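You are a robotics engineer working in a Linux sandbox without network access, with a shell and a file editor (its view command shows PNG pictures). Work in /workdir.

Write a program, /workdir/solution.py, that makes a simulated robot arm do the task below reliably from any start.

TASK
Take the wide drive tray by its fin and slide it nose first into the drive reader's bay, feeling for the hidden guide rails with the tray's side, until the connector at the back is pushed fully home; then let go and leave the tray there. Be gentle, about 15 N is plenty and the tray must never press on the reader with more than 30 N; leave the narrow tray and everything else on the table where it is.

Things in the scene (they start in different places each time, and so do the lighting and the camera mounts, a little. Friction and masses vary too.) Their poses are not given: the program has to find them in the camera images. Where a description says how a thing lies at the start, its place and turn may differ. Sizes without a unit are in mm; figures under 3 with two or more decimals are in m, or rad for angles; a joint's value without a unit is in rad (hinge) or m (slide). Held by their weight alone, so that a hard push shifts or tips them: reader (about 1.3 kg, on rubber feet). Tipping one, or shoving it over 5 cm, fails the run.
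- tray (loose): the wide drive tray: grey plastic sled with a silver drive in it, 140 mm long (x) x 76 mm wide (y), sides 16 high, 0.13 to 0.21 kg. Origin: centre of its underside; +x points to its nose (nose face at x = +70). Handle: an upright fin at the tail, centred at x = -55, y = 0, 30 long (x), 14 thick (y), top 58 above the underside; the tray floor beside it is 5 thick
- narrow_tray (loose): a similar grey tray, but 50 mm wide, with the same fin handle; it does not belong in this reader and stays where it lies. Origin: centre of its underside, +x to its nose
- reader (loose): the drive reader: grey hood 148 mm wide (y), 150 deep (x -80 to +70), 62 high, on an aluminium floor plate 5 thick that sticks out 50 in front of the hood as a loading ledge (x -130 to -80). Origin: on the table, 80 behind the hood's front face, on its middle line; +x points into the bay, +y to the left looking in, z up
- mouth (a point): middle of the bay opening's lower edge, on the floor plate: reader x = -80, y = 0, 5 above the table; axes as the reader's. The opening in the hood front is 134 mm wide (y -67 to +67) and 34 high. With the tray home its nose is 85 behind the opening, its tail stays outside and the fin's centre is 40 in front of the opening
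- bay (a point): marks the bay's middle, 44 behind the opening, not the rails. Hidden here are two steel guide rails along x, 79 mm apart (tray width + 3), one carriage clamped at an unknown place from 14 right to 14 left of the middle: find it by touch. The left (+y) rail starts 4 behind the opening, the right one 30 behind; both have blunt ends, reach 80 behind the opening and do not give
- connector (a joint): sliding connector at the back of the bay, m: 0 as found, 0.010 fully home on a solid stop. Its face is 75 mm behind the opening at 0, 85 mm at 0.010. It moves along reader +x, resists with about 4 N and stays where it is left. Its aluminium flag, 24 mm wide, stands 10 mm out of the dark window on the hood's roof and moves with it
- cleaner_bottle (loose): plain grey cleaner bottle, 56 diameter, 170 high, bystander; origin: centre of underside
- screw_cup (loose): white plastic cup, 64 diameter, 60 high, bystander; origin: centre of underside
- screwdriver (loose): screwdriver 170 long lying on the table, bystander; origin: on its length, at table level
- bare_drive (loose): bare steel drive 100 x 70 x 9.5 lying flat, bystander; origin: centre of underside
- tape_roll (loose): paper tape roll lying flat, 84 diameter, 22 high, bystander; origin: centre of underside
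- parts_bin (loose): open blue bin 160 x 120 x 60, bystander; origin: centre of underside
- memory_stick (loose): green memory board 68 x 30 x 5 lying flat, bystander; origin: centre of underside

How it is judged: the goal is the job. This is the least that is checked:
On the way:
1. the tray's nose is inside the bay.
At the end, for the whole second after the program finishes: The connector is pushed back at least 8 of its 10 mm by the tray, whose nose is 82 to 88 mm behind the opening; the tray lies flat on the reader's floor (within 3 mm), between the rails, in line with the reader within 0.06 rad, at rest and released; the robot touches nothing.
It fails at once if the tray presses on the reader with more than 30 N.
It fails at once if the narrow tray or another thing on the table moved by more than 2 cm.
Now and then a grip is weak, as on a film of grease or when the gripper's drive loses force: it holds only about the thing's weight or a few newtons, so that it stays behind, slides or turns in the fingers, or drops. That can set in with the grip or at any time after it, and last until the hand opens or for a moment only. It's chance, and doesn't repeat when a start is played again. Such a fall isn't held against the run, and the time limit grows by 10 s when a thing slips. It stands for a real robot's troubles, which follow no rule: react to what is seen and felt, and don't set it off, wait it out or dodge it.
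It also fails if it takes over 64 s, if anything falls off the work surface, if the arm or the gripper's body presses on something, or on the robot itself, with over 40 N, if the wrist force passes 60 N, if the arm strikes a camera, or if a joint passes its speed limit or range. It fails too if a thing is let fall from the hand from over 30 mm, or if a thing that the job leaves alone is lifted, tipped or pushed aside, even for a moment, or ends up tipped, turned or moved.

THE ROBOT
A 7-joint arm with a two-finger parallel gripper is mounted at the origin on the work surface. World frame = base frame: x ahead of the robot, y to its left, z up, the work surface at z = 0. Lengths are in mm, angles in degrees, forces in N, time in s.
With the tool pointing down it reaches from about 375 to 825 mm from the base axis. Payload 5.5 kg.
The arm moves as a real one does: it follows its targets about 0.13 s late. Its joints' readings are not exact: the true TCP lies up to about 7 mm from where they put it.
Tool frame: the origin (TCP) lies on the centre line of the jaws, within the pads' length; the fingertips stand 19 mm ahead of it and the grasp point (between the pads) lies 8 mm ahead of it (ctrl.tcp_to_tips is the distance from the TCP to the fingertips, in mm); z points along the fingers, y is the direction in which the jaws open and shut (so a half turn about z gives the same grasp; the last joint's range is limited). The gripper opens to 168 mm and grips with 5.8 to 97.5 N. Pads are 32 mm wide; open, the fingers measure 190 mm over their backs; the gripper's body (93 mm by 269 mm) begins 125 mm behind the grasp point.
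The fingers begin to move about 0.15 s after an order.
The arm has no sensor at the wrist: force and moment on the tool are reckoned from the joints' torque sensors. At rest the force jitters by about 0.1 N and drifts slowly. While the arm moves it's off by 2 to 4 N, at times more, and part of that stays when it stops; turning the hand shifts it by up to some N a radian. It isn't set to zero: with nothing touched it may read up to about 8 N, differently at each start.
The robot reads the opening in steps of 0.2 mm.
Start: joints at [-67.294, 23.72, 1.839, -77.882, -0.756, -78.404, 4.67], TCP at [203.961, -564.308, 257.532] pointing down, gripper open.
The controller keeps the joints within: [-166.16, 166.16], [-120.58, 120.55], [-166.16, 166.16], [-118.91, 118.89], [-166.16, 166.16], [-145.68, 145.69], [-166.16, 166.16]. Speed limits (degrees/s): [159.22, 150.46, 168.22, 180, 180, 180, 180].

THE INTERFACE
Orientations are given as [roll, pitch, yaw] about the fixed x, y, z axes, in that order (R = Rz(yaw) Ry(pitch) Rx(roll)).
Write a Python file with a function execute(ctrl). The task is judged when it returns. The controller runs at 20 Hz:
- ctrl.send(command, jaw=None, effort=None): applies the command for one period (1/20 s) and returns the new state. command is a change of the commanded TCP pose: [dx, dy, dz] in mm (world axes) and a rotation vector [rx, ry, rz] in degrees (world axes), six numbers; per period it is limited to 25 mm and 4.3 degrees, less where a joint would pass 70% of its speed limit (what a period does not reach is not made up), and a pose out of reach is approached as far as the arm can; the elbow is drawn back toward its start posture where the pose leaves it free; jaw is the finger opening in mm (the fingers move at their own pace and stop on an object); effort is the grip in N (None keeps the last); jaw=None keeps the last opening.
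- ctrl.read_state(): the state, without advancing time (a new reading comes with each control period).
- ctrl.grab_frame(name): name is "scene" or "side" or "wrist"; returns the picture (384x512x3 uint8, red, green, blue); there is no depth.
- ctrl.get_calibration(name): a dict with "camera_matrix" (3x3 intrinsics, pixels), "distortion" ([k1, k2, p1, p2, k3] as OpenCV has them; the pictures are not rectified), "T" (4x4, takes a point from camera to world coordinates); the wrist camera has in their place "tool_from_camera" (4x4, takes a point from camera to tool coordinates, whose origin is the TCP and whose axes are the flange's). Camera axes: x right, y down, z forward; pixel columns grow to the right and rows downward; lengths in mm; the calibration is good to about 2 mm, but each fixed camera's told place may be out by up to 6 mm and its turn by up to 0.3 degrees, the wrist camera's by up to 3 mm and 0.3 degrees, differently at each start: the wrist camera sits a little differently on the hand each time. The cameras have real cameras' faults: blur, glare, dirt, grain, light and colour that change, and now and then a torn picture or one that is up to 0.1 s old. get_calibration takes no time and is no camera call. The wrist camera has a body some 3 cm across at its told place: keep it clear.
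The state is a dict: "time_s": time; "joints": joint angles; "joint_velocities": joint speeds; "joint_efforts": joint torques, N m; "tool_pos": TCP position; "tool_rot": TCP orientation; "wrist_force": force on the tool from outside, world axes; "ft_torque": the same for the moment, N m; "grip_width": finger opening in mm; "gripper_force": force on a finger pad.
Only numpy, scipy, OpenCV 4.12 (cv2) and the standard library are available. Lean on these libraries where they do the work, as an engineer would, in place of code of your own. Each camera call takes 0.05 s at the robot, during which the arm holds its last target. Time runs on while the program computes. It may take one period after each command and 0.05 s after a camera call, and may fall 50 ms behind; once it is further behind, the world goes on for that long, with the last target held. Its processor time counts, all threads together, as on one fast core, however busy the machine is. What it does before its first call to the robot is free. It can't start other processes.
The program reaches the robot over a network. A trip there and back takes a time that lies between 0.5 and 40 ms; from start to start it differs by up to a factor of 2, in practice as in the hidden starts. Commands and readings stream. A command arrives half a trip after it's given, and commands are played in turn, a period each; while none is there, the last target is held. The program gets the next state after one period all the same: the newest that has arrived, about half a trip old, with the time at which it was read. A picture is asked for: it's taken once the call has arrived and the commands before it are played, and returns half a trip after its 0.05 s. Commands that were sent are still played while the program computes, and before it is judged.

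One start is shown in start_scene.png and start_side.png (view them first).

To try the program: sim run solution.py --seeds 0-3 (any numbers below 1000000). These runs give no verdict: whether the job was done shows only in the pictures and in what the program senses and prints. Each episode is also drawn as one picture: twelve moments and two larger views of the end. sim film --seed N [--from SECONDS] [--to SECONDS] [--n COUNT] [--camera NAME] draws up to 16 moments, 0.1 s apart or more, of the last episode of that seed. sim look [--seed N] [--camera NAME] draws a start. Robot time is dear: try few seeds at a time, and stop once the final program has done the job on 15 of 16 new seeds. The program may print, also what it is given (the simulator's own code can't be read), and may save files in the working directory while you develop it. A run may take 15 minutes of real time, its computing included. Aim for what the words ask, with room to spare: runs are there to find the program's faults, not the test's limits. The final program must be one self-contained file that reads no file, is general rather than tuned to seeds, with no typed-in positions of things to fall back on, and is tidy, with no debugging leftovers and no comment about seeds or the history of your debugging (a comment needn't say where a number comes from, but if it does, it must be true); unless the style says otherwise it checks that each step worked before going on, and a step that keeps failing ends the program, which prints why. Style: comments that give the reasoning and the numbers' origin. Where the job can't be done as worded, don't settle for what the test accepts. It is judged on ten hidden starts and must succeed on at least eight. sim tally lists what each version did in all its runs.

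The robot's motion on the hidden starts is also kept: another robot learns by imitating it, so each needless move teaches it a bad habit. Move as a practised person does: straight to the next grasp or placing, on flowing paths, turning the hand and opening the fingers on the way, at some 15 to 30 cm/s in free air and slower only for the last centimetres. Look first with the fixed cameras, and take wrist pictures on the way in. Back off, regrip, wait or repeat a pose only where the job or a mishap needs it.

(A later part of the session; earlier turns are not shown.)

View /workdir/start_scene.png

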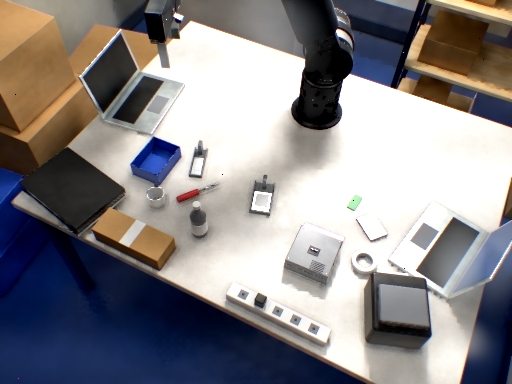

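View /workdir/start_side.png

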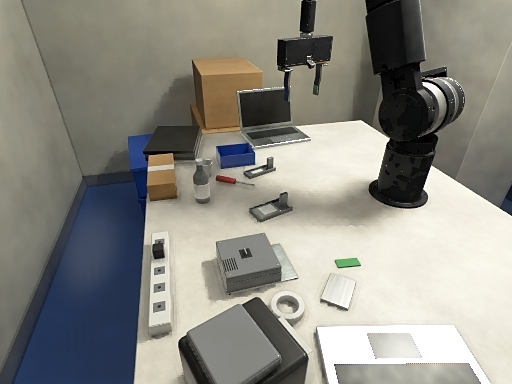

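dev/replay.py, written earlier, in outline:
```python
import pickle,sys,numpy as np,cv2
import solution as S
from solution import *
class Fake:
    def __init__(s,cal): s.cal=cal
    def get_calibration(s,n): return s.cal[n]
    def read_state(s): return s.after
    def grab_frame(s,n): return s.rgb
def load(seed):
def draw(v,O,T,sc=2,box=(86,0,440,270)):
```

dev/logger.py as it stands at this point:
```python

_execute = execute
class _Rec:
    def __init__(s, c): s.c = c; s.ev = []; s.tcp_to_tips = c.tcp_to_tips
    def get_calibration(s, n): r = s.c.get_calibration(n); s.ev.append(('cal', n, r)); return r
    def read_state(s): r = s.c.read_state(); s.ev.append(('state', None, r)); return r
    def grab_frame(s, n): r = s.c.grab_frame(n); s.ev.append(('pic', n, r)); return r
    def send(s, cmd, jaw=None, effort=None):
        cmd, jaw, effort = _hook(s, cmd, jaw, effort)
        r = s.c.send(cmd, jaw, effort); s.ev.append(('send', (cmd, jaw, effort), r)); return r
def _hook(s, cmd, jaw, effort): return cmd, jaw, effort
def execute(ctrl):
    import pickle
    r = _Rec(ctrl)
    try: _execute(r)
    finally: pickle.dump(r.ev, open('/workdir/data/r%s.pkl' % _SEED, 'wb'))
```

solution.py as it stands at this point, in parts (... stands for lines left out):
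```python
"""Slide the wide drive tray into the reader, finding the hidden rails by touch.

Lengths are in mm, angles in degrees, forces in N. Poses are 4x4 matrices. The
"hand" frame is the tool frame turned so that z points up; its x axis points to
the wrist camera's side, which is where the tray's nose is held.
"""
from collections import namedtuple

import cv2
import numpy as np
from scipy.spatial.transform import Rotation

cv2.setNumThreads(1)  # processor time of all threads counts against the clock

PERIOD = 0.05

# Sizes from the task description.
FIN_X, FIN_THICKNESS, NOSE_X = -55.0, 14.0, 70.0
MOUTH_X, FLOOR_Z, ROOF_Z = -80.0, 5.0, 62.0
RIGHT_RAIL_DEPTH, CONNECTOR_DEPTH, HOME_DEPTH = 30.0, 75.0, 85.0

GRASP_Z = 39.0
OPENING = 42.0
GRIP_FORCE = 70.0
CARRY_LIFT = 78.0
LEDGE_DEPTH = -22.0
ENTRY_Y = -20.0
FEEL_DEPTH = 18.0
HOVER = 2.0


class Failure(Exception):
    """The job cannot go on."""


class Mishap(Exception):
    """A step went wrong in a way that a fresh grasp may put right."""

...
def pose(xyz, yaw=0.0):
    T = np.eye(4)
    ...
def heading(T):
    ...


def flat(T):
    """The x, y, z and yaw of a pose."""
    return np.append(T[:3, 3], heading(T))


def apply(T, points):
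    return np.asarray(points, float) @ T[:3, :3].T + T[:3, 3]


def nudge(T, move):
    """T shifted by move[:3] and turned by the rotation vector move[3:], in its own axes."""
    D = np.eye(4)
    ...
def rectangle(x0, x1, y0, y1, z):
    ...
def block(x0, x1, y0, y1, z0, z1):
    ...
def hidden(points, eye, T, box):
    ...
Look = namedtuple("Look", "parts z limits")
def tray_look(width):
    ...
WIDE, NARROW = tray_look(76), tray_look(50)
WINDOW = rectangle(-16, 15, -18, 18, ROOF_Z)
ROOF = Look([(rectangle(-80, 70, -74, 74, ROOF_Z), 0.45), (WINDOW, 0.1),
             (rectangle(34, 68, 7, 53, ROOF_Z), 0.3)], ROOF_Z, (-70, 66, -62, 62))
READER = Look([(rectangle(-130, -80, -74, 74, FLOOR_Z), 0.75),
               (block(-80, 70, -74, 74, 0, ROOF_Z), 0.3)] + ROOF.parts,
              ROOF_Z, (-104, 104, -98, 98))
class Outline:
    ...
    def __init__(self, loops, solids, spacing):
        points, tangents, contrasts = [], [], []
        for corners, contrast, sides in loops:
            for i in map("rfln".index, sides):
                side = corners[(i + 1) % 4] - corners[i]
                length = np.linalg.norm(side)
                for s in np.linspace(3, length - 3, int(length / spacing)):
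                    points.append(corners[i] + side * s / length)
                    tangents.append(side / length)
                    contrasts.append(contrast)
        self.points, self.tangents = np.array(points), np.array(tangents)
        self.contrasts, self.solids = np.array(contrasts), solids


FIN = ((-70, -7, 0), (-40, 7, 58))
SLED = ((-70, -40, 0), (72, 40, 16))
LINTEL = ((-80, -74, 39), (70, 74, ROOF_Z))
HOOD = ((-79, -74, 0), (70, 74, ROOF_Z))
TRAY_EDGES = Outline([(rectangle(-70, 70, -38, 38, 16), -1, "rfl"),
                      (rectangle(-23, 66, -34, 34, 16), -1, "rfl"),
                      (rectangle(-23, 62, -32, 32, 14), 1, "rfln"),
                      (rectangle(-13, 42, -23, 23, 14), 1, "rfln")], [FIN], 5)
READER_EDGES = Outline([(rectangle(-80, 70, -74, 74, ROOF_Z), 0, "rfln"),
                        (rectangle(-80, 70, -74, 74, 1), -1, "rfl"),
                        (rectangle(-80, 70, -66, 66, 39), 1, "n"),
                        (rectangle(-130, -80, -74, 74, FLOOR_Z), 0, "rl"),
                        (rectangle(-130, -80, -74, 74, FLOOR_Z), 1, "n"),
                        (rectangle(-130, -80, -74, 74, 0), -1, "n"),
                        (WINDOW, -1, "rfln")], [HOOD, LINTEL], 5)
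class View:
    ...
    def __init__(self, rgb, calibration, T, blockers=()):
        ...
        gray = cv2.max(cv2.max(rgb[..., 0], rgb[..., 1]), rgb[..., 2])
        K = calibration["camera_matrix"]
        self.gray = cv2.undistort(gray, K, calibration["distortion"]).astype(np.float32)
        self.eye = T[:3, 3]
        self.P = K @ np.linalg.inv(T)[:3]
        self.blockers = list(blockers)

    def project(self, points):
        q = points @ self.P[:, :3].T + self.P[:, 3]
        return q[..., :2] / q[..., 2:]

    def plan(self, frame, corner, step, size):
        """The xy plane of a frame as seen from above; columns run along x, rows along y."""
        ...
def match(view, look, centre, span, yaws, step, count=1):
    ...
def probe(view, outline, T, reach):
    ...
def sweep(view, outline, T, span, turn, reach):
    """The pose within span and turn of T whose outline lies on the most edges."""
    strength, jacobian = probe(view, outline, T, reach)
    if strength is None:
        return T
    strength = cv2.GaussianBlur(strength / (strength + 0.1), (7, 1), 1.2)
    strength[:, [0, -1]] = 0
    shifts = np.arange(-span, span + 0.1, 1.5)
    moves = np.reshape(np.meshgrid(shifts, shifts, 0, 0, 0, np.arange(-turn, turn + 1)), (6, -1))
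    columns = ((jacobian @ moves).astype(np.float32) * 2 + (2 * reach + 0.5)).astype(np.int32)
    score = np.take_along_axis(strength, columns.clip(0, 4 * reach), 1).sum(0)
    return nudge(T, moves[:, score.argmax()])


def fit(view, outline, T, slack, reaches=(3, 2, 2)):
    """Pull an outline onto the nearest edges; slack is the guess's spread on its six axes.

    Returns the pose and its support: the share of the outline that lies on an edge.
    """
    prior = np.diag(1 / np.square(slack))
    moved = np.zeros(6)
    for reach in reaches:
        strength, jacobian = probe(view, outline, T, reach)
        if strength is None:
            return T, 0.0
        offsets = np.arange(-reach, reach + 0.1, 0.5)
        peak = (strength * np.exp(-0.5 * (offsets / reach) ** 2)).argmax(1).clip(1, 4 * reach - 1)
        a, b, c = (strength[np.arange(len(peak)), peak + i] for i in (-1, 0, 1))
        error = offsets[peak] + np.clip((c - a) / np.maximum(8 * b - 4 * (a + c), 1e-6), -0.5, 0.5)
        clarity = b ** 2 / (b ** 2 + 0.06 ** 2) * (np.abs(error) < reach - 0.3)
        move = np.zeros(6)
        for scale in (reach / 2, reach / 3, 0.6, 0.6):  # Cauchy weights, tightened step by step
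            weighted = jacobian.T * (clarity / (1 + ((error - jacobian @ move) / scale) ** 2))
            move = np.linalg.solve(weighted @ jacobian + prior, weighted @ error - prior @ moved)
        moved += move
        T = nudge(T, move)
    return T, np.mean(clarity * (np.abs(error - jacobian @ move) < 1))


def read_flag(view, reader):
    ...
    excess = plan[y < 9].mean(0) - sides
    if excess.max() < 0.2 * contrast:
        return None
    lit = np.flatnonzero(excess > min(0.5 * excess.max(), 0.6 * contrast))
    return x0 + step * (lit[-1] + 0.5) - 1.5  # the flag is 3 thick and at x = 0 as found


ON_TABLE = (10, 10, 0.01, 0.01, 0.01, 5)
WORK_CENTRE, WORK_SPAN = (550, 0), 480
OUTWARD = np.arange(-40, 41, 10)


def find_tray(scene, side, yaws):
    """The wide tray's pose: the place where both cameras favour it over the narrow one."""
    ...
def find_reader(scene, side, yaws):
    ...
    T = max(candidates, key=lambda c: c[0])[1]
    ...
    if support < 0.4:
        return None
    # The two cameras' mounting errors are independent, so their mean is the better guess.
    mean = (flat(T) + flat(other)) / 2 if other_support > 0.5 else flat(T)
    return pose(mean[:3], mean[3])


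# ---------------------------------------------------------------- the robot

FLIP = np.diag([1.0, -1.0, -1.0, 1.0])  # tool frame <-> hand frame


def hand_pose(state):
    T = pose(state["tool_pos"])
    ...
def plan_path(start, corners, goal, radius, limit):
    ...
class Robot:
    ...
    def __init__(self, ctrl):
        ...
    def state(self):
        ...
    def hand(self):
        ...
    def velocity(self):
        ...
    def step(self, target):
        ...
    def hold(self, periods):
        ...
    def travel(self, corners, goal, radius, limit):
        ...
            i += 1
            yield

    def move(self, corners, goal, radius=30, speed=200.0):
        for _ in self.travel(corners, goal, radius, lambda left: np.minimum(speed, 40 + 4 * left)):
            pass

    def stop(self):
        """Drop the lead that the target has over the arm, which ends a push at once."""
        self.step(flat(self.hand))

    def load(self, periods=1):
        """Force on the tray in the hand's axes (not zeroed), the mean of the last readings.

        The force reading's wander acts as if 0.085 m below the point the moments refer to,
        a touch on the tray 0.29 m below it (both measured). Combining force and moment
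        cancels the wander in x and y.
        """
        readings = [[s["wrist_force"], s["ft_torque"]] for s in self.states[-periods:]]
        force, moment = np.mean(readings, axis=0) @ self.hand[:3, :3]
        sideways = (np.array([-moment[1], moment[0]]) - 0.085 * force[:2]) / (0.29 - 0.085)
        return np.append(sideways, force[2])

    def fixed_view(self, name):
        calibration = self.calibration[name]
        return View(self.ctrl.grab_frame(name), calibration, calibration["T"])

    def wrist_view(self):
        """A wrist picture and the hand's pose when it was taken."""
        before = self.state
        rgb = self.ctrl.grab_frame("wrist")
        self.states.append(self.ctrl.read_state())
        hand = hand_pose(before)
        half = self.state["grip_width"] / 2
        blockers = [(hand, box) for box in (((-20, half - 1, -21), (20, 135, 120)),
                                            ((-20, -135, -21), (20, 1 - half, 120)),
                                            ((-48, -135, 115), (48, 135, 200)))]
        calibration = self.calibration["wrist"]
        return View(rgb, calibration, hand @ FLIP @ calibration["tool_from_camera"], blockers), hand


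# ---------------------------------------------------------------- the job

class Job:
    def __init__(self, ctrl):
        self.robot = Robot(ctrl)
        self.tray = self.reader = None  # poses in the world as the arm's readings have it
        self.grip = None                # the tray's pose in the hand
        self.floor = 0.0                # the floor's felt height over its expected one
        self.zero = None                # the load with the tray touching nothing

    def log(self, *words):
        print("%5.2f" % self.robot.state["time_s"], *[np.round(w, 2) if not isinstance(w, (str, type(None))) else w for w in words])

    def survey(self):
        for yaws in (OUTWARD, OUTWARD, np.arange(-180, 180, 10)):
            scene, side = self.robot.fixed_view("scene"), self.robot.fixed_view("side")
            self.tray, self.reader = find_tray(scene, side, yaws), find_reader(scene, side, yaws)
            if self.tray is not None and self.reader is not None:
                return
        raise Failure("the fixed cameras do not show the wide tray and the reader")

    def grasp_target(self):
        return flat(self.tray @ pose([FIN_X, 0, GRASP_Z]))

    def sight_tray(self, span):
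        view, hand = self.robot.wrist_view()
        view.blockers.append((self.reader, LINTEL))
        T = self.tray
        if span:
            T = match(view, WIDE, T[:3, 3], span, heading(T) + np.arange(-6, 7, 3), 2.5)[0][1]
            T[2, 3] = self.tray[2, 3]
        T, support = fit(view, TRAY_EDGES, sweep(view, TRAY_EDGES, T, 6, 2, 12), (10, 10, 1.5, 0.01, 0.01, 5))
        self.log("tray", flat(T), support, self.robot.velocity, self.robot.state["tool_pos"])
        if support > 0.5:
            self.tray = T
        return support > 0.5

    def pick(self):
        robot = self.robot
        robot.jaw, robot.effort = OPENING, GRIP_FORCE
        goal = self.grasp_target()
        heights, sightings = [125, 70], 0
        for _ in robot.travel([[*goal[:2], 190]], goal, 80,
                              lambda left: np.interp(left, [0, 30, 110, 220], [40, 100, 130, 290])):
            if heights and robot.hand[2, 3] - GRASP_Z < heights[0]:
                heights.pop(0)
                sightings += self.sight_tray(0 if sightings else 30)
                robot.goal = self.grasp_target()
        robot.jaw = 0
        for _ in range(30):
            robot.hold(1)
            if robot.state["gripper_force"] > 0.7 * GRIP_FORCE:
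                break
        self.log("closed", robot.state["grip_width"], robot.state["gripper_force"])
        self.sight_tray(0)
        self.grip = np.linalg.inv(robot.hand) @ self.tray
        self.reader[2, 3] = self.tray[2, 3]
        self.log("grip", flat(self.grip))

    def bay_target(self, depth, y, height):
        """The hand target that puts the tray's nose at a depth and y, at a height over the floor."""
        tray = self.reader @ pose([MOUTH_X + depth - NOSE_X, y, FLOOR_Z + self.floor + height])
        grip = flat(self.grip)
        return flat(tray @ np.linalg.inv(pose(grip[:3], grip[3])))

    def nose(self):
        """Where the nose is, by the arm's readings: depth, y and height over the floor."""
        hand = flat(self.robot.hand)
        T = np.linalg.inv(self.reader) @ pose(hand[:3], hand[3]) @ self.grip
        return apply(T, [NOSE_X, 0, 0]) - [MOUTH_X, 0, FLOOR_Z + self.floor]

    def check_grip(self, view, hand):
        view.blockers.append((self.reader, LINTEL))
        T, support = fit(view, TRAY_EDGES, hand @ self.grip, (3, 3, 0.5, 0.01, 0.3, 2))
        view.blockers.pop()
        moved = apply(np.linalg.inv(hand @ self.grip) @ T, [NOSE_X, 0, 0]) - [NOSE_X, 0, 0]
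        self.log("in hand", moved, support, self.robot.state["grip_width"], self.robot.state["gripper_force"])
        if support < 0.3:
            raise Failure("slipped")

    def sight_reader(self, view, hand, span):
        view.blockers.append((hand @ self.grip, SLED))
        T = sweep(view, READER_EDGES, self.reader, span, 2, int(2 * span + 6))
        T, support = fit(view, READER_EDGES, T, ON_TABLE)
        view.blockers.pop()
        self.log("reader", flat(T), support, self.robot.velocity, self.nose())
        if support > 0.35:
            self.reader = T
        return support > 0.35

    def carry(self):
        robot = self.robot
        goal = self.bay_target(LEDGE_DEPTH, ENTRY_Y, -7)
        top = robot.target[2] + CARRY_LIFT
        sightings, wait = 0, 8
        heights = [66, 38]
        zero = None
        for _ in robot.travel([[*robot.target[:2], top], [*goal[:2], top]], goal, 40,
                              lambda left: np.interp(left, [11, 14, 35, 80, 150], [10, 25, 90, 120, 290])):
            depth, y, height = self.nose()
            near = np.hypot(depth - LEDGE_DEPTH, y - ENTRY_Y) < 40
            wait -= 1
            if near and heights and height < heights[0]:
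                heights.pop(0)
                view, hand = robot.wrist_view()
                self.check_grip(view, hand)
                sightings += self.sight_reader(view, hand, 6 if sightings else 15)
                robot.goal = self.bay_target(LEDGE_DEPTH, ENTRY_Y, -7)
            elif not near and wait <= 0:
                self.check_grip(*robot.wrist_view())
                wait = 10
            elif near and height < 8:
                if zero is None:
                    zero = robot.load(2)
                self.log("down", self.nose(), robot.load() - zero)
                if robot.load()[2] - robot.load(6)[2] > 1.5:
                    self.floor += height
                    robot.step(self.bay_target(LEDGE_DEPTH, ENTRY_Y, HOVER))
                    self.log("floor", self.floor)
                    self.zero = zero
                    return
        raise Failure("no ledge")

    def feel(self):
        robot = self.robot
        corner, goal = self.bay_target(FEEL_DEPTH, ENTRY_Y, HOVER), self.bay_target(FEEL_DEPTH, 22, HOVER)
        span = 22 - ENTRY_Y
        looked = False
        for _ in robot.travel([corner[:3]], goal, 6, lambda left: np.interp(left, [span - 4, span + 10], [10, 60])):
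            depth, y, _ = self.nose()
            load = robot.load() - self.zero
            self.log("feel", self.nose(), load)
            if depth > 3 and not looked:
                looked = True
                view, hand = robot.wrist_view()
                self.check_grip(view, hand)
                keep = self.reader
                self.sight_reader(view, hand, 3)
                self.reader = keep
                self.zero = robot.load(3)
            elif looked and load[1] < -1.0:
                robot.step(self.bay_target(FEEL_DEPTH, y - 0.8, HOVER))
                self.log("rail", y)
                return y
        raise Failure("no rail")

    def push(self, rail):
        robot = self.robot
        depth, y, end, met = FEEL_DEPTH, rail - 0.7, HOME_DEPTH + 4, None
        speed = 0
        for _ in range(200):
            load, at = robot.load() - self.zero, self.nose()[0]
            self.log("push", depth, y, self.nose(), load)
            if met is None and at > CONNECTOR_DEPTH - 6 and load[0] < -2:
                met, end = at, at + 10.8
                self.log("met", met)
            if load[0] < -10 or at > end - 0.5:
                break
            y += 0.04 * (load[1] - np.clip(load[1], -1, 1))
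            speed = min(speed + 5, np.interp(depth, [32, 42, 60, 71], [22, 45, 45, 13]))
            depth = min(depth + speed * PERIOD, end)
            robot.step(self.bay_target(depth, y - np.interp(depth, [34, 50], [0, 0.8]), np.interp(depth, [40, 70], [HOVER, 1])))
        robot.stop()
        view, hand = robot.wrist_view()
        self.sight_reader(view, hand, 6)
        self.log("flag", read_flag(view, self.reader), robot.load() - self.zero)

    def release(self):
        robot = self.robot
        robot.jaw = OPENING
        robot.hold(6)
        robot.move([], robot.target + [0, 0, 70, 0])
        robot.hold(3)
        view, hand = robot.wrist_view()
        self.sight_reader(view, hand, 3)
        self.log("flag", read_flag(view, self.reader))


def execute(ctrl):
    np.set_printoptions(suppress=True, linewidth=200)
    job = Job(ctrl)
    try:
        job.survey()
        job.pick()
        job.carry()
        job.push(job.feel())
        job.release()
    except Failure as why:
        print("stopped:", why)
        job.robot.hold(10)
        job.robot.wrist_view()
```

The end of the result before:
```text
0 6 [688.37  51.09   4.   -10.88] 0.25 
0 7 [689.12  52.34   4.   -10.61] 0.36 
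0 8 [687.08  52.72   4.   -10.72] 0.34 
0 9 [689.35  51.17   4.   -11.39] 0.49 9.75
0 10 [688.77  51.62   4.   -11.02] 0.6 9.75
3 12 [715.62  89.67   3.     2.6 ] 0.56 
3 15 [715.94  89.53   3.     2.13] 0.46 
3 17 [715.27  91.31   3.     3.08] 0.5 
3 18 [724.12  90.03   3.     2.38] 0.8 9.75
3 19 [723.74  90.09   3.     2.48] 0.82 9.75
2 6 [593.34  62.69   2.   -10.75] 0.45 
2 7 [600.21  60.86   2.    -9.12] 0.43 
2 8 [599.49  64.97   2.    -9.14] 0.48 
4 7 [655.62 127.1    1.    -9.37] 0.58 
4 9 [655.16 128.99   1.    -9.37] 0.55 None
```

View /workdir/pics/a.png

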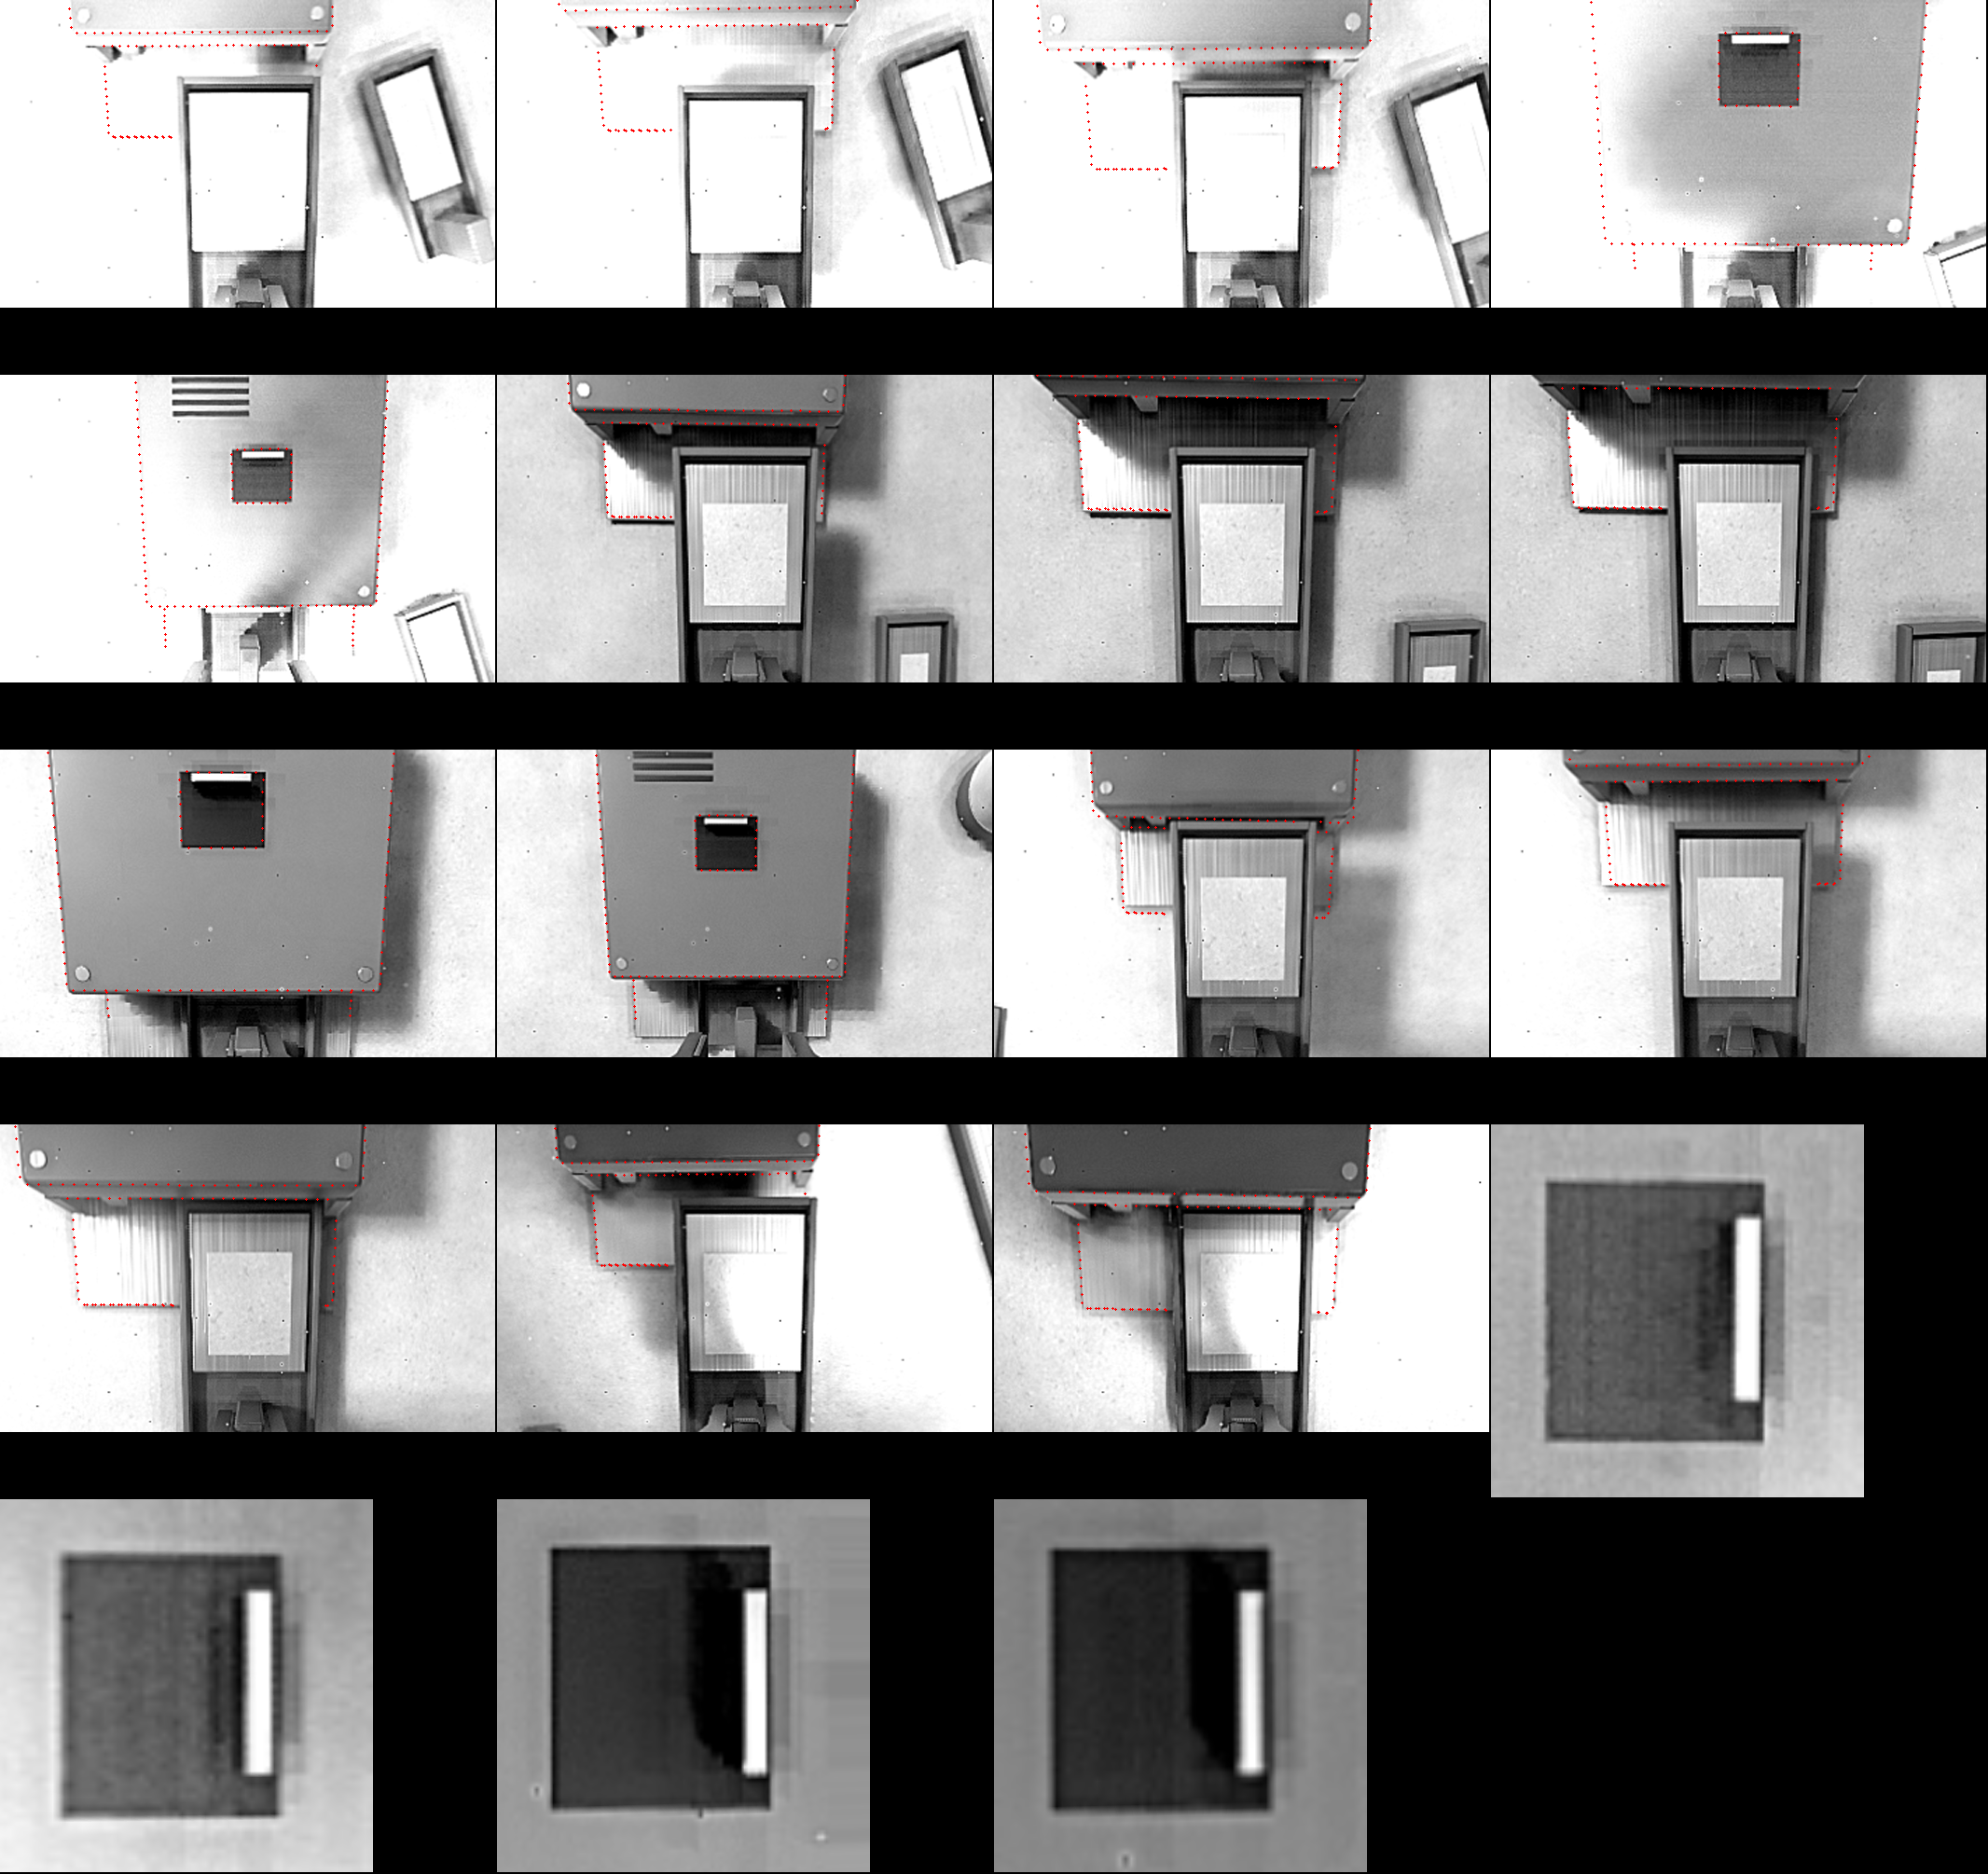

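```bash
cd /workdir; python - <<'E'
s=open('solution.py').read()
head=s[:s.index('# ---------------------------------------------------------------- the job')]
def rep(a,b):
    global head
    assert head.count(a)==1,(a,head.count(a)); head=head.replace(a,b)
a=head.index('GRASP_Z = 39.0'); b=head.index('class Failure')
head=head[:a]+'''STROKE = HOME_DEPTH - CONNECTOR_DEPTH

# "Depth" is how far the nose is behind the opening; y is along the reader's own y axis.
GRASP_Z = 39.0       # TCP over the tray's underside: the fingertips stay 4 above its sides
PAD_Z = GRASP_Z - 8  # the grasp point, about which a slipping tray swings
LOOK_Z = 150.0       # TCP height from which the wrist camera searches after a mishap
OPENING = 42.0       # 14 of room on each side of the fin
FIRM, SOFT = 70.0, 6.0  # grips: one holds the tray level, in the other it yields to the floor
CARRY_LIFT = 78.0    # clears the hood (62), the other tray's fin (58), the cup and the bin (60)
LAY_BY_DEPTH = -62.0  # on the table, just short of the 50 mm ledge
LEDGE_DEPTH = -22.0  # nose over the ledge and well clear of the hood
FEEL_DEPTH = 19.0    # beside the left rail (from 4), short of the right one (from 30)
# The tray's centre must enter between y = -29 (the opening's side, -67 + 38) and
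# y = -12.5 (the left rail at its rightmost, -14 + 39.5 - 38), and meets that rail by +15.5.
ENTRY_Y, LAST_Y = -20.5, 21.0
# The arm is very stiff vertically and a tray pushed while it bears on the floor digs in,
# so it rides above the floor by more than the arm's wobble and the tray's tilt add up to.
HOVER = 4.5


'''+head[b:]
rep('''                      (rectangle(-23, 66, -34, 34, 16), -1, "rfl"),''','''                      (rectangle(-70, 70, -34, 34, 5), -1, "n"),
                      (rectangle(-23, 66, -34, 34, 16), -1, "rfl"),''')
rep('''    score = np.take_along_axis(strength, columns.clip(0, 4 * reach), 1).sum(0)
''','''    score = np.take_along_axis(strength, columns.clip(0, 4 * reach), 1).sum(0)
    score *= 1 - 0.1 * (moves[0] ** 2 + moves[1] ** 2) / span ** 2  # ties go to the nearer pose
''')
rep('''def fit(view''','''Fit = namedtuple("Fit", "pose support count")


def fit(view''')
rep('''    Returns the pose and its support: the share of the outline that lies on an edge.''','''    The support is the share of the count of visible points that ends up on an edge.''')
rep("return T, 0.0","return Fit(T, 0.0, 0)")
rep("return T, np.mean(clarity * (np.abs(error - jacobian @ move) < 1))","return Fit(T, np.mean(clarity * (np.abs(error - jacobian @ move) < 1)), len(error))")
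a=head.index('ON_TABLE = (10'); b=head.index('# ---------------------------------------------------------------- the robot')
head=head[:a]+'''def tray_patch(view, tray, margin=0):
    """The tray's front part seen square on at 1 mm a pixel, without the broad shading."""
    plan = view.plan(tray @ pose([0, 0, 15]), (-30 - margin, -37 - margin), 1,
                     (100 + 2 * margin, 75 + 2 * margin))
    return cv2.GaussianBlur(plan, (0, 0), 0.8) - cv2.GaussianBlur(plan, (0, 0), 3)


def tray_slip(view, tray, patch):
    """How the tray has left its place in the fingers: correlation, nose-down swing and shift."""
    pads, margin = pose([FIN_X, 0, PAD_Z]), 5
    results = []
    for swing in (-6, -4, -2, -1, 0, 1, 2, *range(4, 31, 2)):
        T = nudge(tray @ pads, [0, 0, 0, 0, swing, 0]) @ np.linalg.inv(pads)
        scores = cv2.matchTemplate(tray_patch(view, T, margin), patch, cv2.TM_CCOEFF_NORMED)
        _, score, _, at = cv2.minMaxLoc(scores)
        results.append((score, swing, np.hypot(at[0] - margin, at[1] - margin)))
    return max(results)


# Slack of a fit on x, y, z and about x, y, z.
FLAT = (10, 10, 0.01, 0.01, 0.01, 5)
ANY_HEIGHT = (10, 10, 1.5, 0.01, 0.01, 5)  # the arm's idea of its height is some mm out
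ANY_TILT = (10, 10, 5, 3, 3, 5)
WORK_CENTRE, WORK_SPAN = (550, 0), 480     # a square that covers the reach ahead of the robot
OUTWARD, ALL_ROUND = np.arange(-40, 41, 10), np.arange(-180, 180, 10)


def find_tray(scene, side, yaws):
    """The wide tray's pose: the best place at which it matches better than the narrow one."""
    best, best_score = None, 0.6
    for _, rough in match(scene, WIDE, WORK_CENTRE, WORK_SPAN, yaws, 4, 3):
        T = match(scene, WIDE, rough[:3, 3], 12, heading(rough) + np.arange(-9, 10, 3), 2)[0][1]
        # The side camera counts less: it looks from low down, so things hide each other.
        wide, narrow = (sum(share * match(view, look, T[:3, 3], 20, [heading(T)], 2)[0][0]
                            for view, share in ((scene, 2 / 3), (side, 1 / 3)))
                        for look in (WIDE, NARROW))
        print("  tray cand", flat(T).round(), round(wide, 2), round(narrow, 2))  #DBG
        if wide > max(best_score, narrow):
            best, best_score = T, wide
    return best


def find_reader(scene, side, yaws):
    """The reader's pose; the window and vent on its roof tell it from other grey boxes."""
    candidates = []
    for score, rough in match(scene, READER, WORK_CENTRE, WORK_SPAN, yaws, 4, 4):
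        roof, T = match(scene, ROOF, rough[:3, 3], 24, heading(rough) + np.arange(-24, 25, 4), 3)[0]
        candidates.append((score + roof, T))
    T = max(candidates, key=lambda c: c[0])[1]
    first = fit(scene, READER_EDGES, sweep(scene, READER_EDGES, T, 6, 8, 8), FLAT)
    second = fit(side, READER_EDGES, sweep(side, READER_EDGES, first.pose, 21, 2, 12), FLAT)
    print("  reader", [round(c[0], 2) for c in candidates], flat(first.pose).round(1), round(first.support, 2), flat(second.pose).round(1), round(second.support, 2))  #DBG
    if first.support < 0.35:
        return None
    # The place is the scene camera's alone, so that it shares that camera's error with the tray.
    return blend(first.pose, pose(first.pose[:3, 3], heading(second.pose)), 0.5 * (second.support > 0.5))


'''+head[b:]
rep('''def apply(T, points):''','''def blend(old, new, share):
    """An upright pose that lies the given share of the way from old to new."""
    step = share * flat(np.linalg.inv(old) @ new)
    return old @ pose(step[:3], step[3])


def apply(T, points):''')
a=head.index('    def stop(self):'); b=head.index('    def fixed_view')
head=head[:a]+'''    def stop(self):
        """Drop the lead that the target has over the arm, which ends a push at once."""
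        self.step(flat(self.hand))

    def resync(self):
        """Recover self.target if the controller has cut moves short; for slow, free motion only."""
        error = flat(self.hand) + np.append(LAG * self.velocity, 0) - self.target
        if np.abs(error).max() > 4:
            print("resync", error)  #DBG
            self.target = self.target + error

    def work_fingers(self, done):
        """Stand still until done(state), for a second at most."""
        for _ in range(20):
            self.hold(1)
            if done(self.state):
                break

    def load(self, first=-1, last=None):
        """Force on the tray in the hand's axes (not zeroed), averaged over states[first:last].

        The force reading's wander acts as if about 0.085 m below the point that the moments
        refer to, a touch on the tray 0.29 m below it (both measured). Combining force and
        moment cancels most of the wander in x and y.
        """
        readings = [[s["wrist_force"], s["ft_torque"]] for s in self.states[first:last]]
        force, moment = np.mean(readings, axis=0) @ self.hand[:3, :3]
        sideways = (np.array([-moment[1], moment[0]]) - 0.085 * force[:2]) / (0.29 - 0.085)
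        return np.append(sideways, force[2])

    def jolt(self):
        """The load's change over the last 0.2 s: a touch shows at once, slow drift does not."""
        return self.load() - self.load(-7, -3)

'''+head[b:]
rep('''        hand = hand_pose(before)
''','''        # The picture is taken at the start of the camera call's period.
        elapsed = max(self.state["time_s"] - before["time_s"], PERIOD)
        hand = hand_pose(before)
        hand[:3, 3] += (self.state["tool_pos"] - before["tool_pos"]) * (1 - PERIOD / elapsed)
''')
rep("PERIOD = 0.05\n","PERIOD, LAG = 0.05, 0.13  # s: the control period, and how late the arm follows\n")
head=head.replace("75.0, 85.0\n\nSTROKE","75.0, 85.0\nSTROKE")
job='''# ---------------------------------------------------------------- the job

class Job:
    """The steps of the job. Poses are in the world as the arm's own readings have it."""

    def __init__(self, ctrl):
        self.robot = Robot(ctrl)
        self.tray = self.reader = None
        self.sighted = False  # has the wrist camera confirmed the fixed cameras' tray?
        self.level = True     # does the tray lie flat, so that it will sit level in the hand?
        self.grip = None      # the tray's pose in the hand, while it is held
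        self.patch = None     # how the tray looked there
        self.swing = 0.0      # how far it has swung nose down since; None if unknown
        self.picked_at = None
        self.floor = 0.0      # the floor's felt height over its expected one
        self.connector = 0.0  # how far the connector is known to be in

    def log(self, *words):  #DBG
        print("%5.2f" % self.robot.state["time_s"], *[np.round(w, 2) if not isinstance(w, (str, type(None))) else w for w in words])  #DBG

    # ---- where things are

    def in_bay(self, tray):
        """A tray pose as the nose's depth, y and height over the floor, and its turn."""
        T = np.linalg.inv(self.reader) @ tray @ pose([NOSE_X, 0, 0])
        return flat(T) - [MOUTH_X, 0, FLOOR_Z + self.floor, 0]

    def bay_pose(self, depth, y, height):
        return self.reader @ pose([MOUTH_X + depth - NOSE_X, y, FLOOR_Z + self.floor + height])

    def nose(self):
        """The held tray's depth, y and height."""
        hand = flat(self.robot.hand)
        return self.in_bay(pose(hand[:3], hand[3]) @ self.grip)[:3]

    def bay_target(self, depth, y, height):
        """The hand target that gives the held tray this depth, y and height."""
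        return flat(self.bay_pose(depth, y, height) @ np.linalg.inv(self.grip))

    def grasp_target(self):
        return flat(self.tray @ pose([FIN_X, 0, GRASP_Z]))

    def before_mouth(self, tray):
        """Is the tray in the free lane that leads into the bay, or in the bay?"""
        depth, y, _, turn = self.in_bay(tray)
        return -110 < depth < 110 and abs(y) < 45 and abs(turn) < 20

    def between_rails(self, tray):
        depth, _, height, _ = self.in_bay(tray)
        return self.before_mouth(tray) and depth > RIGHT_RAIL_DEPTH + 5 and height < 20

    # ---- looking

    def survey(self):
        """Find the tray and the reader with the fixed cameras."""
        for yaws in (OUTWARD, OUTWARD, ALL_ROUND):
            scene, side = self.robot.fixed_view("scene"), self.robot.fixed_view("side")
            self.tray, self.reader = find_tray(scene, side, yaws), find_reader(scene, side, yaws)
            if self.tray is not None and self.reader is not None:
                return
        raise Failure("the fixed cameras do not show the wide tray and the reader")

    def fit_tray(self, view, guess, slack=ANY_HEIGHT):
        view = view.behind(self.reader, LINTEL)
        return fit(view, TRAY_EDGES, sweep(view, TRAY_EDGES, guess, 6, 2, 12), slack)

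    def sight_tray(self, view):
        """Improve the tray's pose from a wrist picture; returns whether that worked."""
        guess = self.tray
        if not self.sighted:
            guess = match(view, WIDE, guess[:3, 3], 30, heading(guess) + np.arange(-6, 7, 3), 2.5)[0][1]
        found = self.fit_tray(view, guess)
        self.log("tray", flat(found.pose), found.support, found.count, self.robot.velocity)  #DBG
        if found.support < 0.4 or found.count < 50:
            return False
        self.accept_tray(found.pose)
        return True

    def accept_tray(self, tray):
        if self.picked_at is None:
            # The tray has not been touched, so the correction is the scene camera's and
            # the arm's error, which holds for the reader too.
            self.reader[:3, 3] += tray[:3, 3] - self.tray[:3, 3]
        self.tray, self.sighted = tray, True

    def sight_reader(self, view, hand, span, trust):
        """Move the reader's pose towards what a wrist picture shows; returns whether it did."""
        if self.grip is not None:
            view = view.behind(hand @ self.grip, SLED)
        guess = sweep(view, READER_EDGES, self.reader, span, 2, int(2 * span + 8))
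        found = fit(view, READER_EDGES, guess, FLAT)
        self.log("reader", flat(self.reader), flat(found.pose), found.support, self.robot.velocity)  #DBG
        if found.support > 0.25:
            self.reader = blend(self.reader, found.pose, trust)
        return found.support > 0.25

    def sight_flag(self):
        """Update self.connector from the flag; returns whether the flag was seen."""
        for _ in range(2):
            view, hand = self.robot.wrist_view()
            if self.sight_reader(view, hand, 10.5, 1.0):
                travel = read_flag(view, self.reader)
                self.log("flag", travel)  #DBG
                if travel is not None and -2 < travel < STROKE + 2:
                    self.connector = np.clip(travel, 0, STROKE)
                    if self.connector > STROKE - 1.2:
                        break
        
    def feel_grip(self):
        """Raise if the fingers have lost the fin or their force; True if the force just dipped."""
        if abs(self.robot.state["grip_width"] - FIN_THICKNESS) > 3:
            self.swing = None
            raise Mishap("the fin is no longer square between the fingers")
        weak = [s["gripper_force"] < FIRM / 2 for s in self.robot.states[-4:]]
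        if all(weak):
            self.swing = None
            raise Mishap("the grip has gone weak")
        return weak[-2] and not weak[-1]

    def watch_grip(self):
        """A wrist picture and the hand's pose; raises if the tray has moved in the fingers."""
        for _ in range(2):  # a torn picture looks like a slip, so a second one must agree
            view, hand = self.robot.wrist_view()
            score, swing, shift = tray_slip(view, hand @ self.grip, self.patch)
            self.log("in hand", score, swing, shift)  #DBG
            if score > 0.45 and abs(swing) <= 2 and shift < 3:
                return view, hand
        self.swing = swing if score > 0.45 else None
        raise Mishap("the tray has slipped in the fingers")

    # ---- the steps

    def pick(self):
        """Come down on the fin, correcting the aim from two wrist pictures, and grip it."""
        robot = self.robot
        robot.jaw, robot.effort = OPENING, FIRM
        goal = self.grasp_target()
        heights = [125, 75]  # over the grasp; the fingertips reach the fin's top at 38
        for _ in robot.travel([[*goal[:2], min(robot.target[2], 190)]], goal, 80,
                              lambda left: np.interp(left, [0, 30, 110, 220], [40, 100, 130, 290])):
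            offset = robot.hand[:3, 3] - robot.goal[:3]
            if heights and offset[2] < heights[0] and np.hypot(*offset[:2]) < 40:
                heights.pop(0)
                self.sight_tray(robot.wrist_view()[0])
                robot.goal = self.grasp_target()
                if not heights and not self.sighted:
                    raise Mishap("the wrist camera does not see the wide tray below")
            if offset[2] < 45 and robot.jolt()[2] > 8:
                robot.stop()
                raise Mishap("the fingers have met something on the way down")
        robot.jaw = 0
        robot.work_fingers(lambda s: s["gripper_force"] > 0.7 * FIRM)
        view, hand = robot.wrist_view()
        seen = self.sight_tray(view)
        grip = flat(np.linalg.inv(hand) @ self.tray)
        # If the hood hides the tray, the fingers are known to have centred it.
        self.grip = pose(grip[:3], grip[3]) if seen else pose(grip[:3] * [1, 0, 1])
        self.patch, self.swing, self.picked_at = tray_patch(view, self.tray), 0.0, robot.target
        self.log("grip", flat(self.grip), robot.state["grip_width"], robot.state["gripper_force"])  #DBG
        self.feel_grip()

    def carry(self):
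        """Lift the tray over to the reader and lower it until its nose touches the ledge."""
        robot = self.robot
        self.floor = 0.0
        overshoot = -8  # aim under the ledge: the arm's height error differs from place to place
        goal = self.bay_target(LEDGE_DEPTH, ENTRY_Y, overshoot)
        top = robot.target[2] + (30 if self.before_mouth(self.tray) else CARRY_LIFT)
        heights, wait = [66, 38], 7
        for _ in robot.travel([[*robot.target[:2], top], [*goal[:2], top]], goal, 40,
                              lambda left: np.interp(left, [12, 15, 36, 80, 150], [10, 25, 90, 120, 290])):
            depth, y, height = self.nose()
            near = np.hypot(depth - LEDGE_DEPTH, y - ENTRY_Y) < 30 and robot.velocity[2] < -3
            wait = 0 if self.feel_grip() else wait - 1
            if near and heights and height < heights[0]:
                heights.pop(0)
                self.sight_reader(*self.watch_grip(), 9, 0.5)
                robot.goal, wait = self.bay_target(LEDGE_DEPTH, ENTRY_Y, overshoot), 60
            elif near and height < 15 and robot.jolt()[2] > 1.8:
                self.floor = height
                self.log("floor", height, robot.jolt())  #DBG
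                robot.resync()
                robot.step(self.bay_target(LEDGE_DEPTH, ENTRY_Y, 2))
                return
            elif wait <= 0:
                self.watch_grip()
                wait = 12
        self.swing = None
        raise Mishap("the tray has not met the ledge")

    def find_rail(self):
        """Enter on the right and slide left; returns y at the left rail, or None."""
        robot = self.robot
        corners = [self.bay_target(depth, ENTRY_Y, HOVER)[:3] for depth in (-12, FEEL_DEPTH)]
        span, looked, start = LAST_Y - ENTRY_Y, False, len(robot.states)
        for _ in robot.travel(corners, self.bay_target(FEEL_DEPTH, LAST_Y, HOVER), 6,
                              lambda left: np.interp(left, [span - 4, span + 10], [11, 60])):
            self.feel_grip()
            depth, y, _ = self.nose()
            if len(robot.states) < start + 10:  # the baseline still holds the last touch
                continue
            if not looked and depth > -9:
                looked = True
                self.sight_reader(*self.watch_grip(), 6, 0.6)
                robot.goal = self.bay_target(FEEL_DEPTH, LAST_Y, HOVER)
            jolt = robot.jolt()
            self.log(" feel", self.nose(), jolt)  #DBG
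            if jolt[0] < -2.3 or jolt[2] > 6:
                robot.stop()
                return None
            if depth > 10 and jolt[1] < -1.1:
                robot.step(self.bay_target(FEEL_DEPTH, y - 0.8, HOVER))
                self.log("rail", y, jolt)  #DBG
                return y
        return None

    def push(self, y, zero):
        """Slide in from the present depth, centred on y, and press the connector home.

        The reader slides on its feet at about 5.5 N (measured), little more than the
        connector takes, so the solid stop may not be felt. The push therefore ends one
        stroke after the first touch. Returns False if the tray is blocked before that.
        """
        robot = self.robot
        depth, hover, speed = self.nose()[0], HOVER, 0.0
        touch, end = None, HOME_DEPTH + 5
        for _ in range(160):
            self.feel_grip()
            at, load, jolt = self.nose()[0], robot.load() - zero, robot.jolt()
            self.log(" push", depth, y, hover, self.nose(), load, jolt)  #DBG
            if touch is None and jolt[0] < -2.3:
                if at < CONNECTOR_DEPTH - 10:
                    robot.stop()
                    return False
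                touch, end = at, at + STROKE - self.connector + 0.9
                self.log("met", touch)  #DBG
            if at > end - 0.6 or load[0] < -11 or load[2] > 14:
                break
            if jolt[2] > 2.5 or load[2] > 6:  # the floor has come up under the tray
                hover = min(hover + 1, 11)
            y += 0.04 * (load[1] - np.clip(load[1], -1.5, 1.5))  # give way to the rails
            speed = min(speed + 5, np.interp(depth, [32, 42, 58, 69], [24, 45, 45, 14]))
            depth = min(depth + speed * PERIOD, end)
            # Keep near the left rail, whose place is known, until past the right one's blunt end.
            robot.step(self.bay_target(depth, y + np.interp(depth, [34, 60], [0.8, 0]), hover))
        robot.stop()
        if touch is not None:
            self.connector = min(self.connector + at - touch, STROKE)
        self.log("pushed", at, load, hover)  #DBG
        return True

    def insert(self):
        """From the ledge, find the left rail and push the tray home along it."""
        robot = self.robot
        for _ in range(3):
            rail = self.find_rail()
            if rail is not None and self.push(rail - 1.5, robot.load(-8, -3)):
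                return
            print("The tray has not found its way between the rails; backing out.")
            y = min(self.nose()[1], LAST_Y) - 1
            robot.move([self.bay_target(-10, y, HOVER)[:3]],
                       self.bay_target(LEDGE_DEPTH, ENTRY_Y, HOVER), 8, 80)
            self.sight_reader(*self.watch_grip(), 9, 0.8)
        raise Failure("the tray does not go in between the rails")

    def push_on(self):
        """Finish the push with a tray that was gripped lying between the rails."""
        self.floor += self.nose()[2]
        depth, y, _ = self.nose()
        self.robot.move([], self.bay_target(depth, y, HOVER), speed=40)
        if not self.push(y, self.robot.load(-3)):
            raise Mishap("the tray is blocked between the rails")

    def let_go(self, lower):
        """Ease the grip, lower the tray by up to this much until it rests, and open."""
        robot = self.robot
        robot.effort = SOFT
        robot.work_fingers(lambda s: s["gripper_force"] < 3 * SOFT)
        zero = robot.load(-2)[2]
        for _ in range(int(lower)):
            robot.step(robot.target - [0, 0, 1, 0])
            if robot.load()[2] - zero > 3:
                break
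        self.log("let go", robot.load()[2] - zero, self.nose())  #DBG
        self.tray, self.grip = robot.hand @ self.grip, None
        robot.jaw, robot.effort = OPENING, FIRM
        robot.work_fingers(lambda s: s["grip_width"] > FIN_THICKNESS + 6)

    def finish(self):
        """Check the flag, let go, lift the hand clear and check again."""
        self.sight_flag()
        if self.connector < STROKE - 1.2:
            raise Mishap("the connector is only %.1f mm in" % self.connector)
        self.let_go(self.nose()[2] + 1.5)
        self.robot.move([], self.robot.target + [0, 0, 70, 0])
        self.sight_flag()
        if self.connector < STROKE - 1.2:
            raise Mishap("the connector is only %.1f mm in" % self.connector)

    # ---- after a mishap

    def put_down(self):
        """Lay a tray that is still in the fingers flat on the nearest sure place, and let go."""
        robot = self.robot
        here, held = robot.target, robot.hand @ self.grip
        if robot.state["grip_width"] < FIN_THICKNESS - 3 or self.between_rails(held):
            return self.let_go(self.nose()[2] if self.between_rails(held) else 0)
        lay_by = self.bay_target(LAY_BY_DEPTH, ENTRY_Y, -FLOOR_Z - self.floor)
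        droop = (NOSE_X - FIN_X) * np.sin(np.radians(max(self.swing or 0, 0)))
        if self.before_mouth(held):
            place, top = lay_by, here[2]
        elif self.level and np.hypot(*(here - self.picked_at)[:2]) < 30:
            place, top = self.picked_at, here[2]
        elif self.swing is not None:  # it is held firmly, if askew, and can be carried on
            place, top = lay_by, max(self.picked_at[2], lay_by[2]) + CARRY_LIFT + droop
        else:  # it hangs loose: dragging it on would sweep the table
            place, top = np.array([*here[:2], lay_by[2], here[3]]), here[2]
        for _ in robot.travel([[*here[:2], top], [*place[:2], top]], place + [0, 0, 3, 0], 15,
                              lambda left: np.minimum(200, 25 + 2.5 * left)):
            offset = robot.hand[:3, 3] - place[:3]
            if np.hypot(*offset[:2]) < 5 and offset[2] < droop + 15:
                robot.effort = SOFT  # so that the tray turns flat as its nose lands
            if robot.jolt()[2] > 8 and robot.velocity[2] < -5:
                robot.stop()
                break
        self.let_go(4)

    def search(self):
        """Rise, and find the tray wherever it has come to lie."""
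        robot = self.robot
        here, near_reader = robot.target, self.before_mouth(self.tray)
        # Deep in the bay, more of the tray shows from a little further back.
        back = flat(robot.hand @ pose([-30 * self.between_rails(self.tray), 0, 0]))
        top = max(here[2], LOOK_Z)
        robot.move([[*here[:2], top]], [*back[:2], top, here[3]])
        robot.hold(4)
        robot.resync()
        for _ in range(2):
            view, hand = robot.wrist_view()
            guesses = [match(view, WIDE, T[:3, 3], 12, heading(T) + np.arange(-6, 7, 3), 2.5)[0][1]
                       for _, T in match(view, WIDE, self.tray[:2, 3], 160, ALL_ROUND, 5, 3)]
            for T in guesses:
                T[2, 3] = self.reader[2, 3]
            if near_reader:
                self.sight_reader(view, hand, 9, 0.8)
                y = self.in_bay(self.tray)[1]
                guesses += [self.bay_pose(depth, y, -self.floor) for depth in range(5, 90, 10)]
            fits = [self.fit_tray(view, T) for T in guesses]
            best = max(fits, key=lambda f: f.count * (f.support - 0.3))
            self.log("search", [(*self.in_bay(f.pose), f.support, f.count) for f in fits])  #DBG
            if best.support > 0.4:
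                break
        else:
            raise Failure("the tray is not to be seen lying upright")
        tilted = self.fit_tray(view, best.pose, ANY_TILT).pose
        perched = tilted[2, 2] < np.cos(np.radians(5)) and not self.between_rails(best.pose)
        self.accept_tray(tilted if perched else best.pose)
        depth, y, _, _ = self.in_bay(self.tray)
        on_ledge = depth > -51 and abs(y) < 112 and not self.between_rails(self.tray)
        self.level = not (perched or on_ledge)
        self.log("found", self.in_bay(self.tray), np.degrees(np.arccos(tilted[2, 2])), self.level)  #DBG

    def run(self):
        self.survey()
        for _ in range(6):
            try:
                self.pick()
                if self.between_rails(self.tray):
                    self.push_on()
                elif self.level:
                    self.carry()
                    self.insert()
                else:
                    raise Mishap("the tray was gripped lying askew")
                return self.finish()
            except Mishap as mishap:
                print("Gripping afresh: %s." % mishap)
                if self.grip is not None:
                    self.put_down()
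                self.search()
        raise Failure("six grasps have not brought the tray home")


def execute(ctrl):
    np.set_printoptions(suppress=True, linewidth=200)  #DBG
    try:
        Job(ctrl).run()
        print("The tray is home and released.")
    except Failure as failure:
        print("Stopped: %s." % failure)
'''
rep('''    def project(self, points):''','''    def behind(self, frame, box):
        """The same view with one more box in the way."""
        view = copy(self)
        view.blockers = self.blockers + [(frame, box)]
        return view

    def project(self, points):''')
rep("from collections import namedtuple\n","from collections import namedtuple\nfrom copy import copy\n")
open('solution.py','w').write(head+job)
l=open('dev/logger.py').read()
l=l.replace("    try: _execute(r)\n","    try:\n        _execute(r)\n        r.grab_frame('side'); r.grab_frame('scene')\n")
open('dev/logger.py','w').write(l)
E
cat > dev/t4.py <<'E'
from replay import *
import time
for seed,ref,idx,T0 in ((0,2,range(3,9),pose([490,-261,4],-13.5)),(3,5,range(6,18),pose([473.5,-296,3],-4.2)),(2,2,range(3,9),pose([557,-109,2],4.8)),(4,2,range(3,10),pose([468.6,-220,.5],3.7))):
    fx,wr,ev=load(seed); v,h=wr[ref]; T=fit(v,TRAY_EDGES,T0,ANY_HEIGHT); g=np.linalg.inv(h)@T.pose; p=tray_patch(v,T.pose)
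    t=time.process_time()
    print(seed,round(T.support,2),T.count,[tuple(float(round(x,2)) for x in tray_slip(wr[i][0],wr[i][1]@g,p)) for i in idx],(time.process_time()-t)/len(idx))
E
python dev/t4.py
```

```text
0 0.64 202 [(0.97, 0.0, 0.0), (0.95, 0.0, 0.0), (0.93, 0.0, 0.0), (0.92, 0.0, 0.0), (0.88, 6.0, 1.0), (0.91, 4.0, 1.0)] 0.024098457833333347
3 0.85 202 [(0.96, 0.0, 0.0), (0.93, 0.0, 0.0), (0.95, 0.0, 0.0), (0.96, 0.0, 0.0), (0.96, 0.0, 0.0), (0.96, 0.0, 0.0), (0.97, 0.0, 0.0), (0.97, 0.0, 0.0), (0.97, 0.0, 0.0), (0.97, 0.0, 0.0), (0.97, 0.0, 0.0), (0.96, 0.0, 0.0)] 0.024878637499999984
2 0.78 202 [(0.96, 0.0, 0.0), (0.93, 0.0, 0.0), (0.93, 0.0, 0.0), (0.91, 0.0, 0.0), (0.91, 0.0, 0.0), (0.86, 0.0, 0.0)] 0.025158341499999997
4 0.89 203 [(0.9, 0.0, 0.0), (0.88, 0.0, 0.0), (0.87, 0.0, 0.0), (0.86, 0.0, 0.0), (0.87, 0.0, 0.0), (0.89, 0.0, 0.0), (0.86, 0.0, 0.0)] 0.025678011000000018
```

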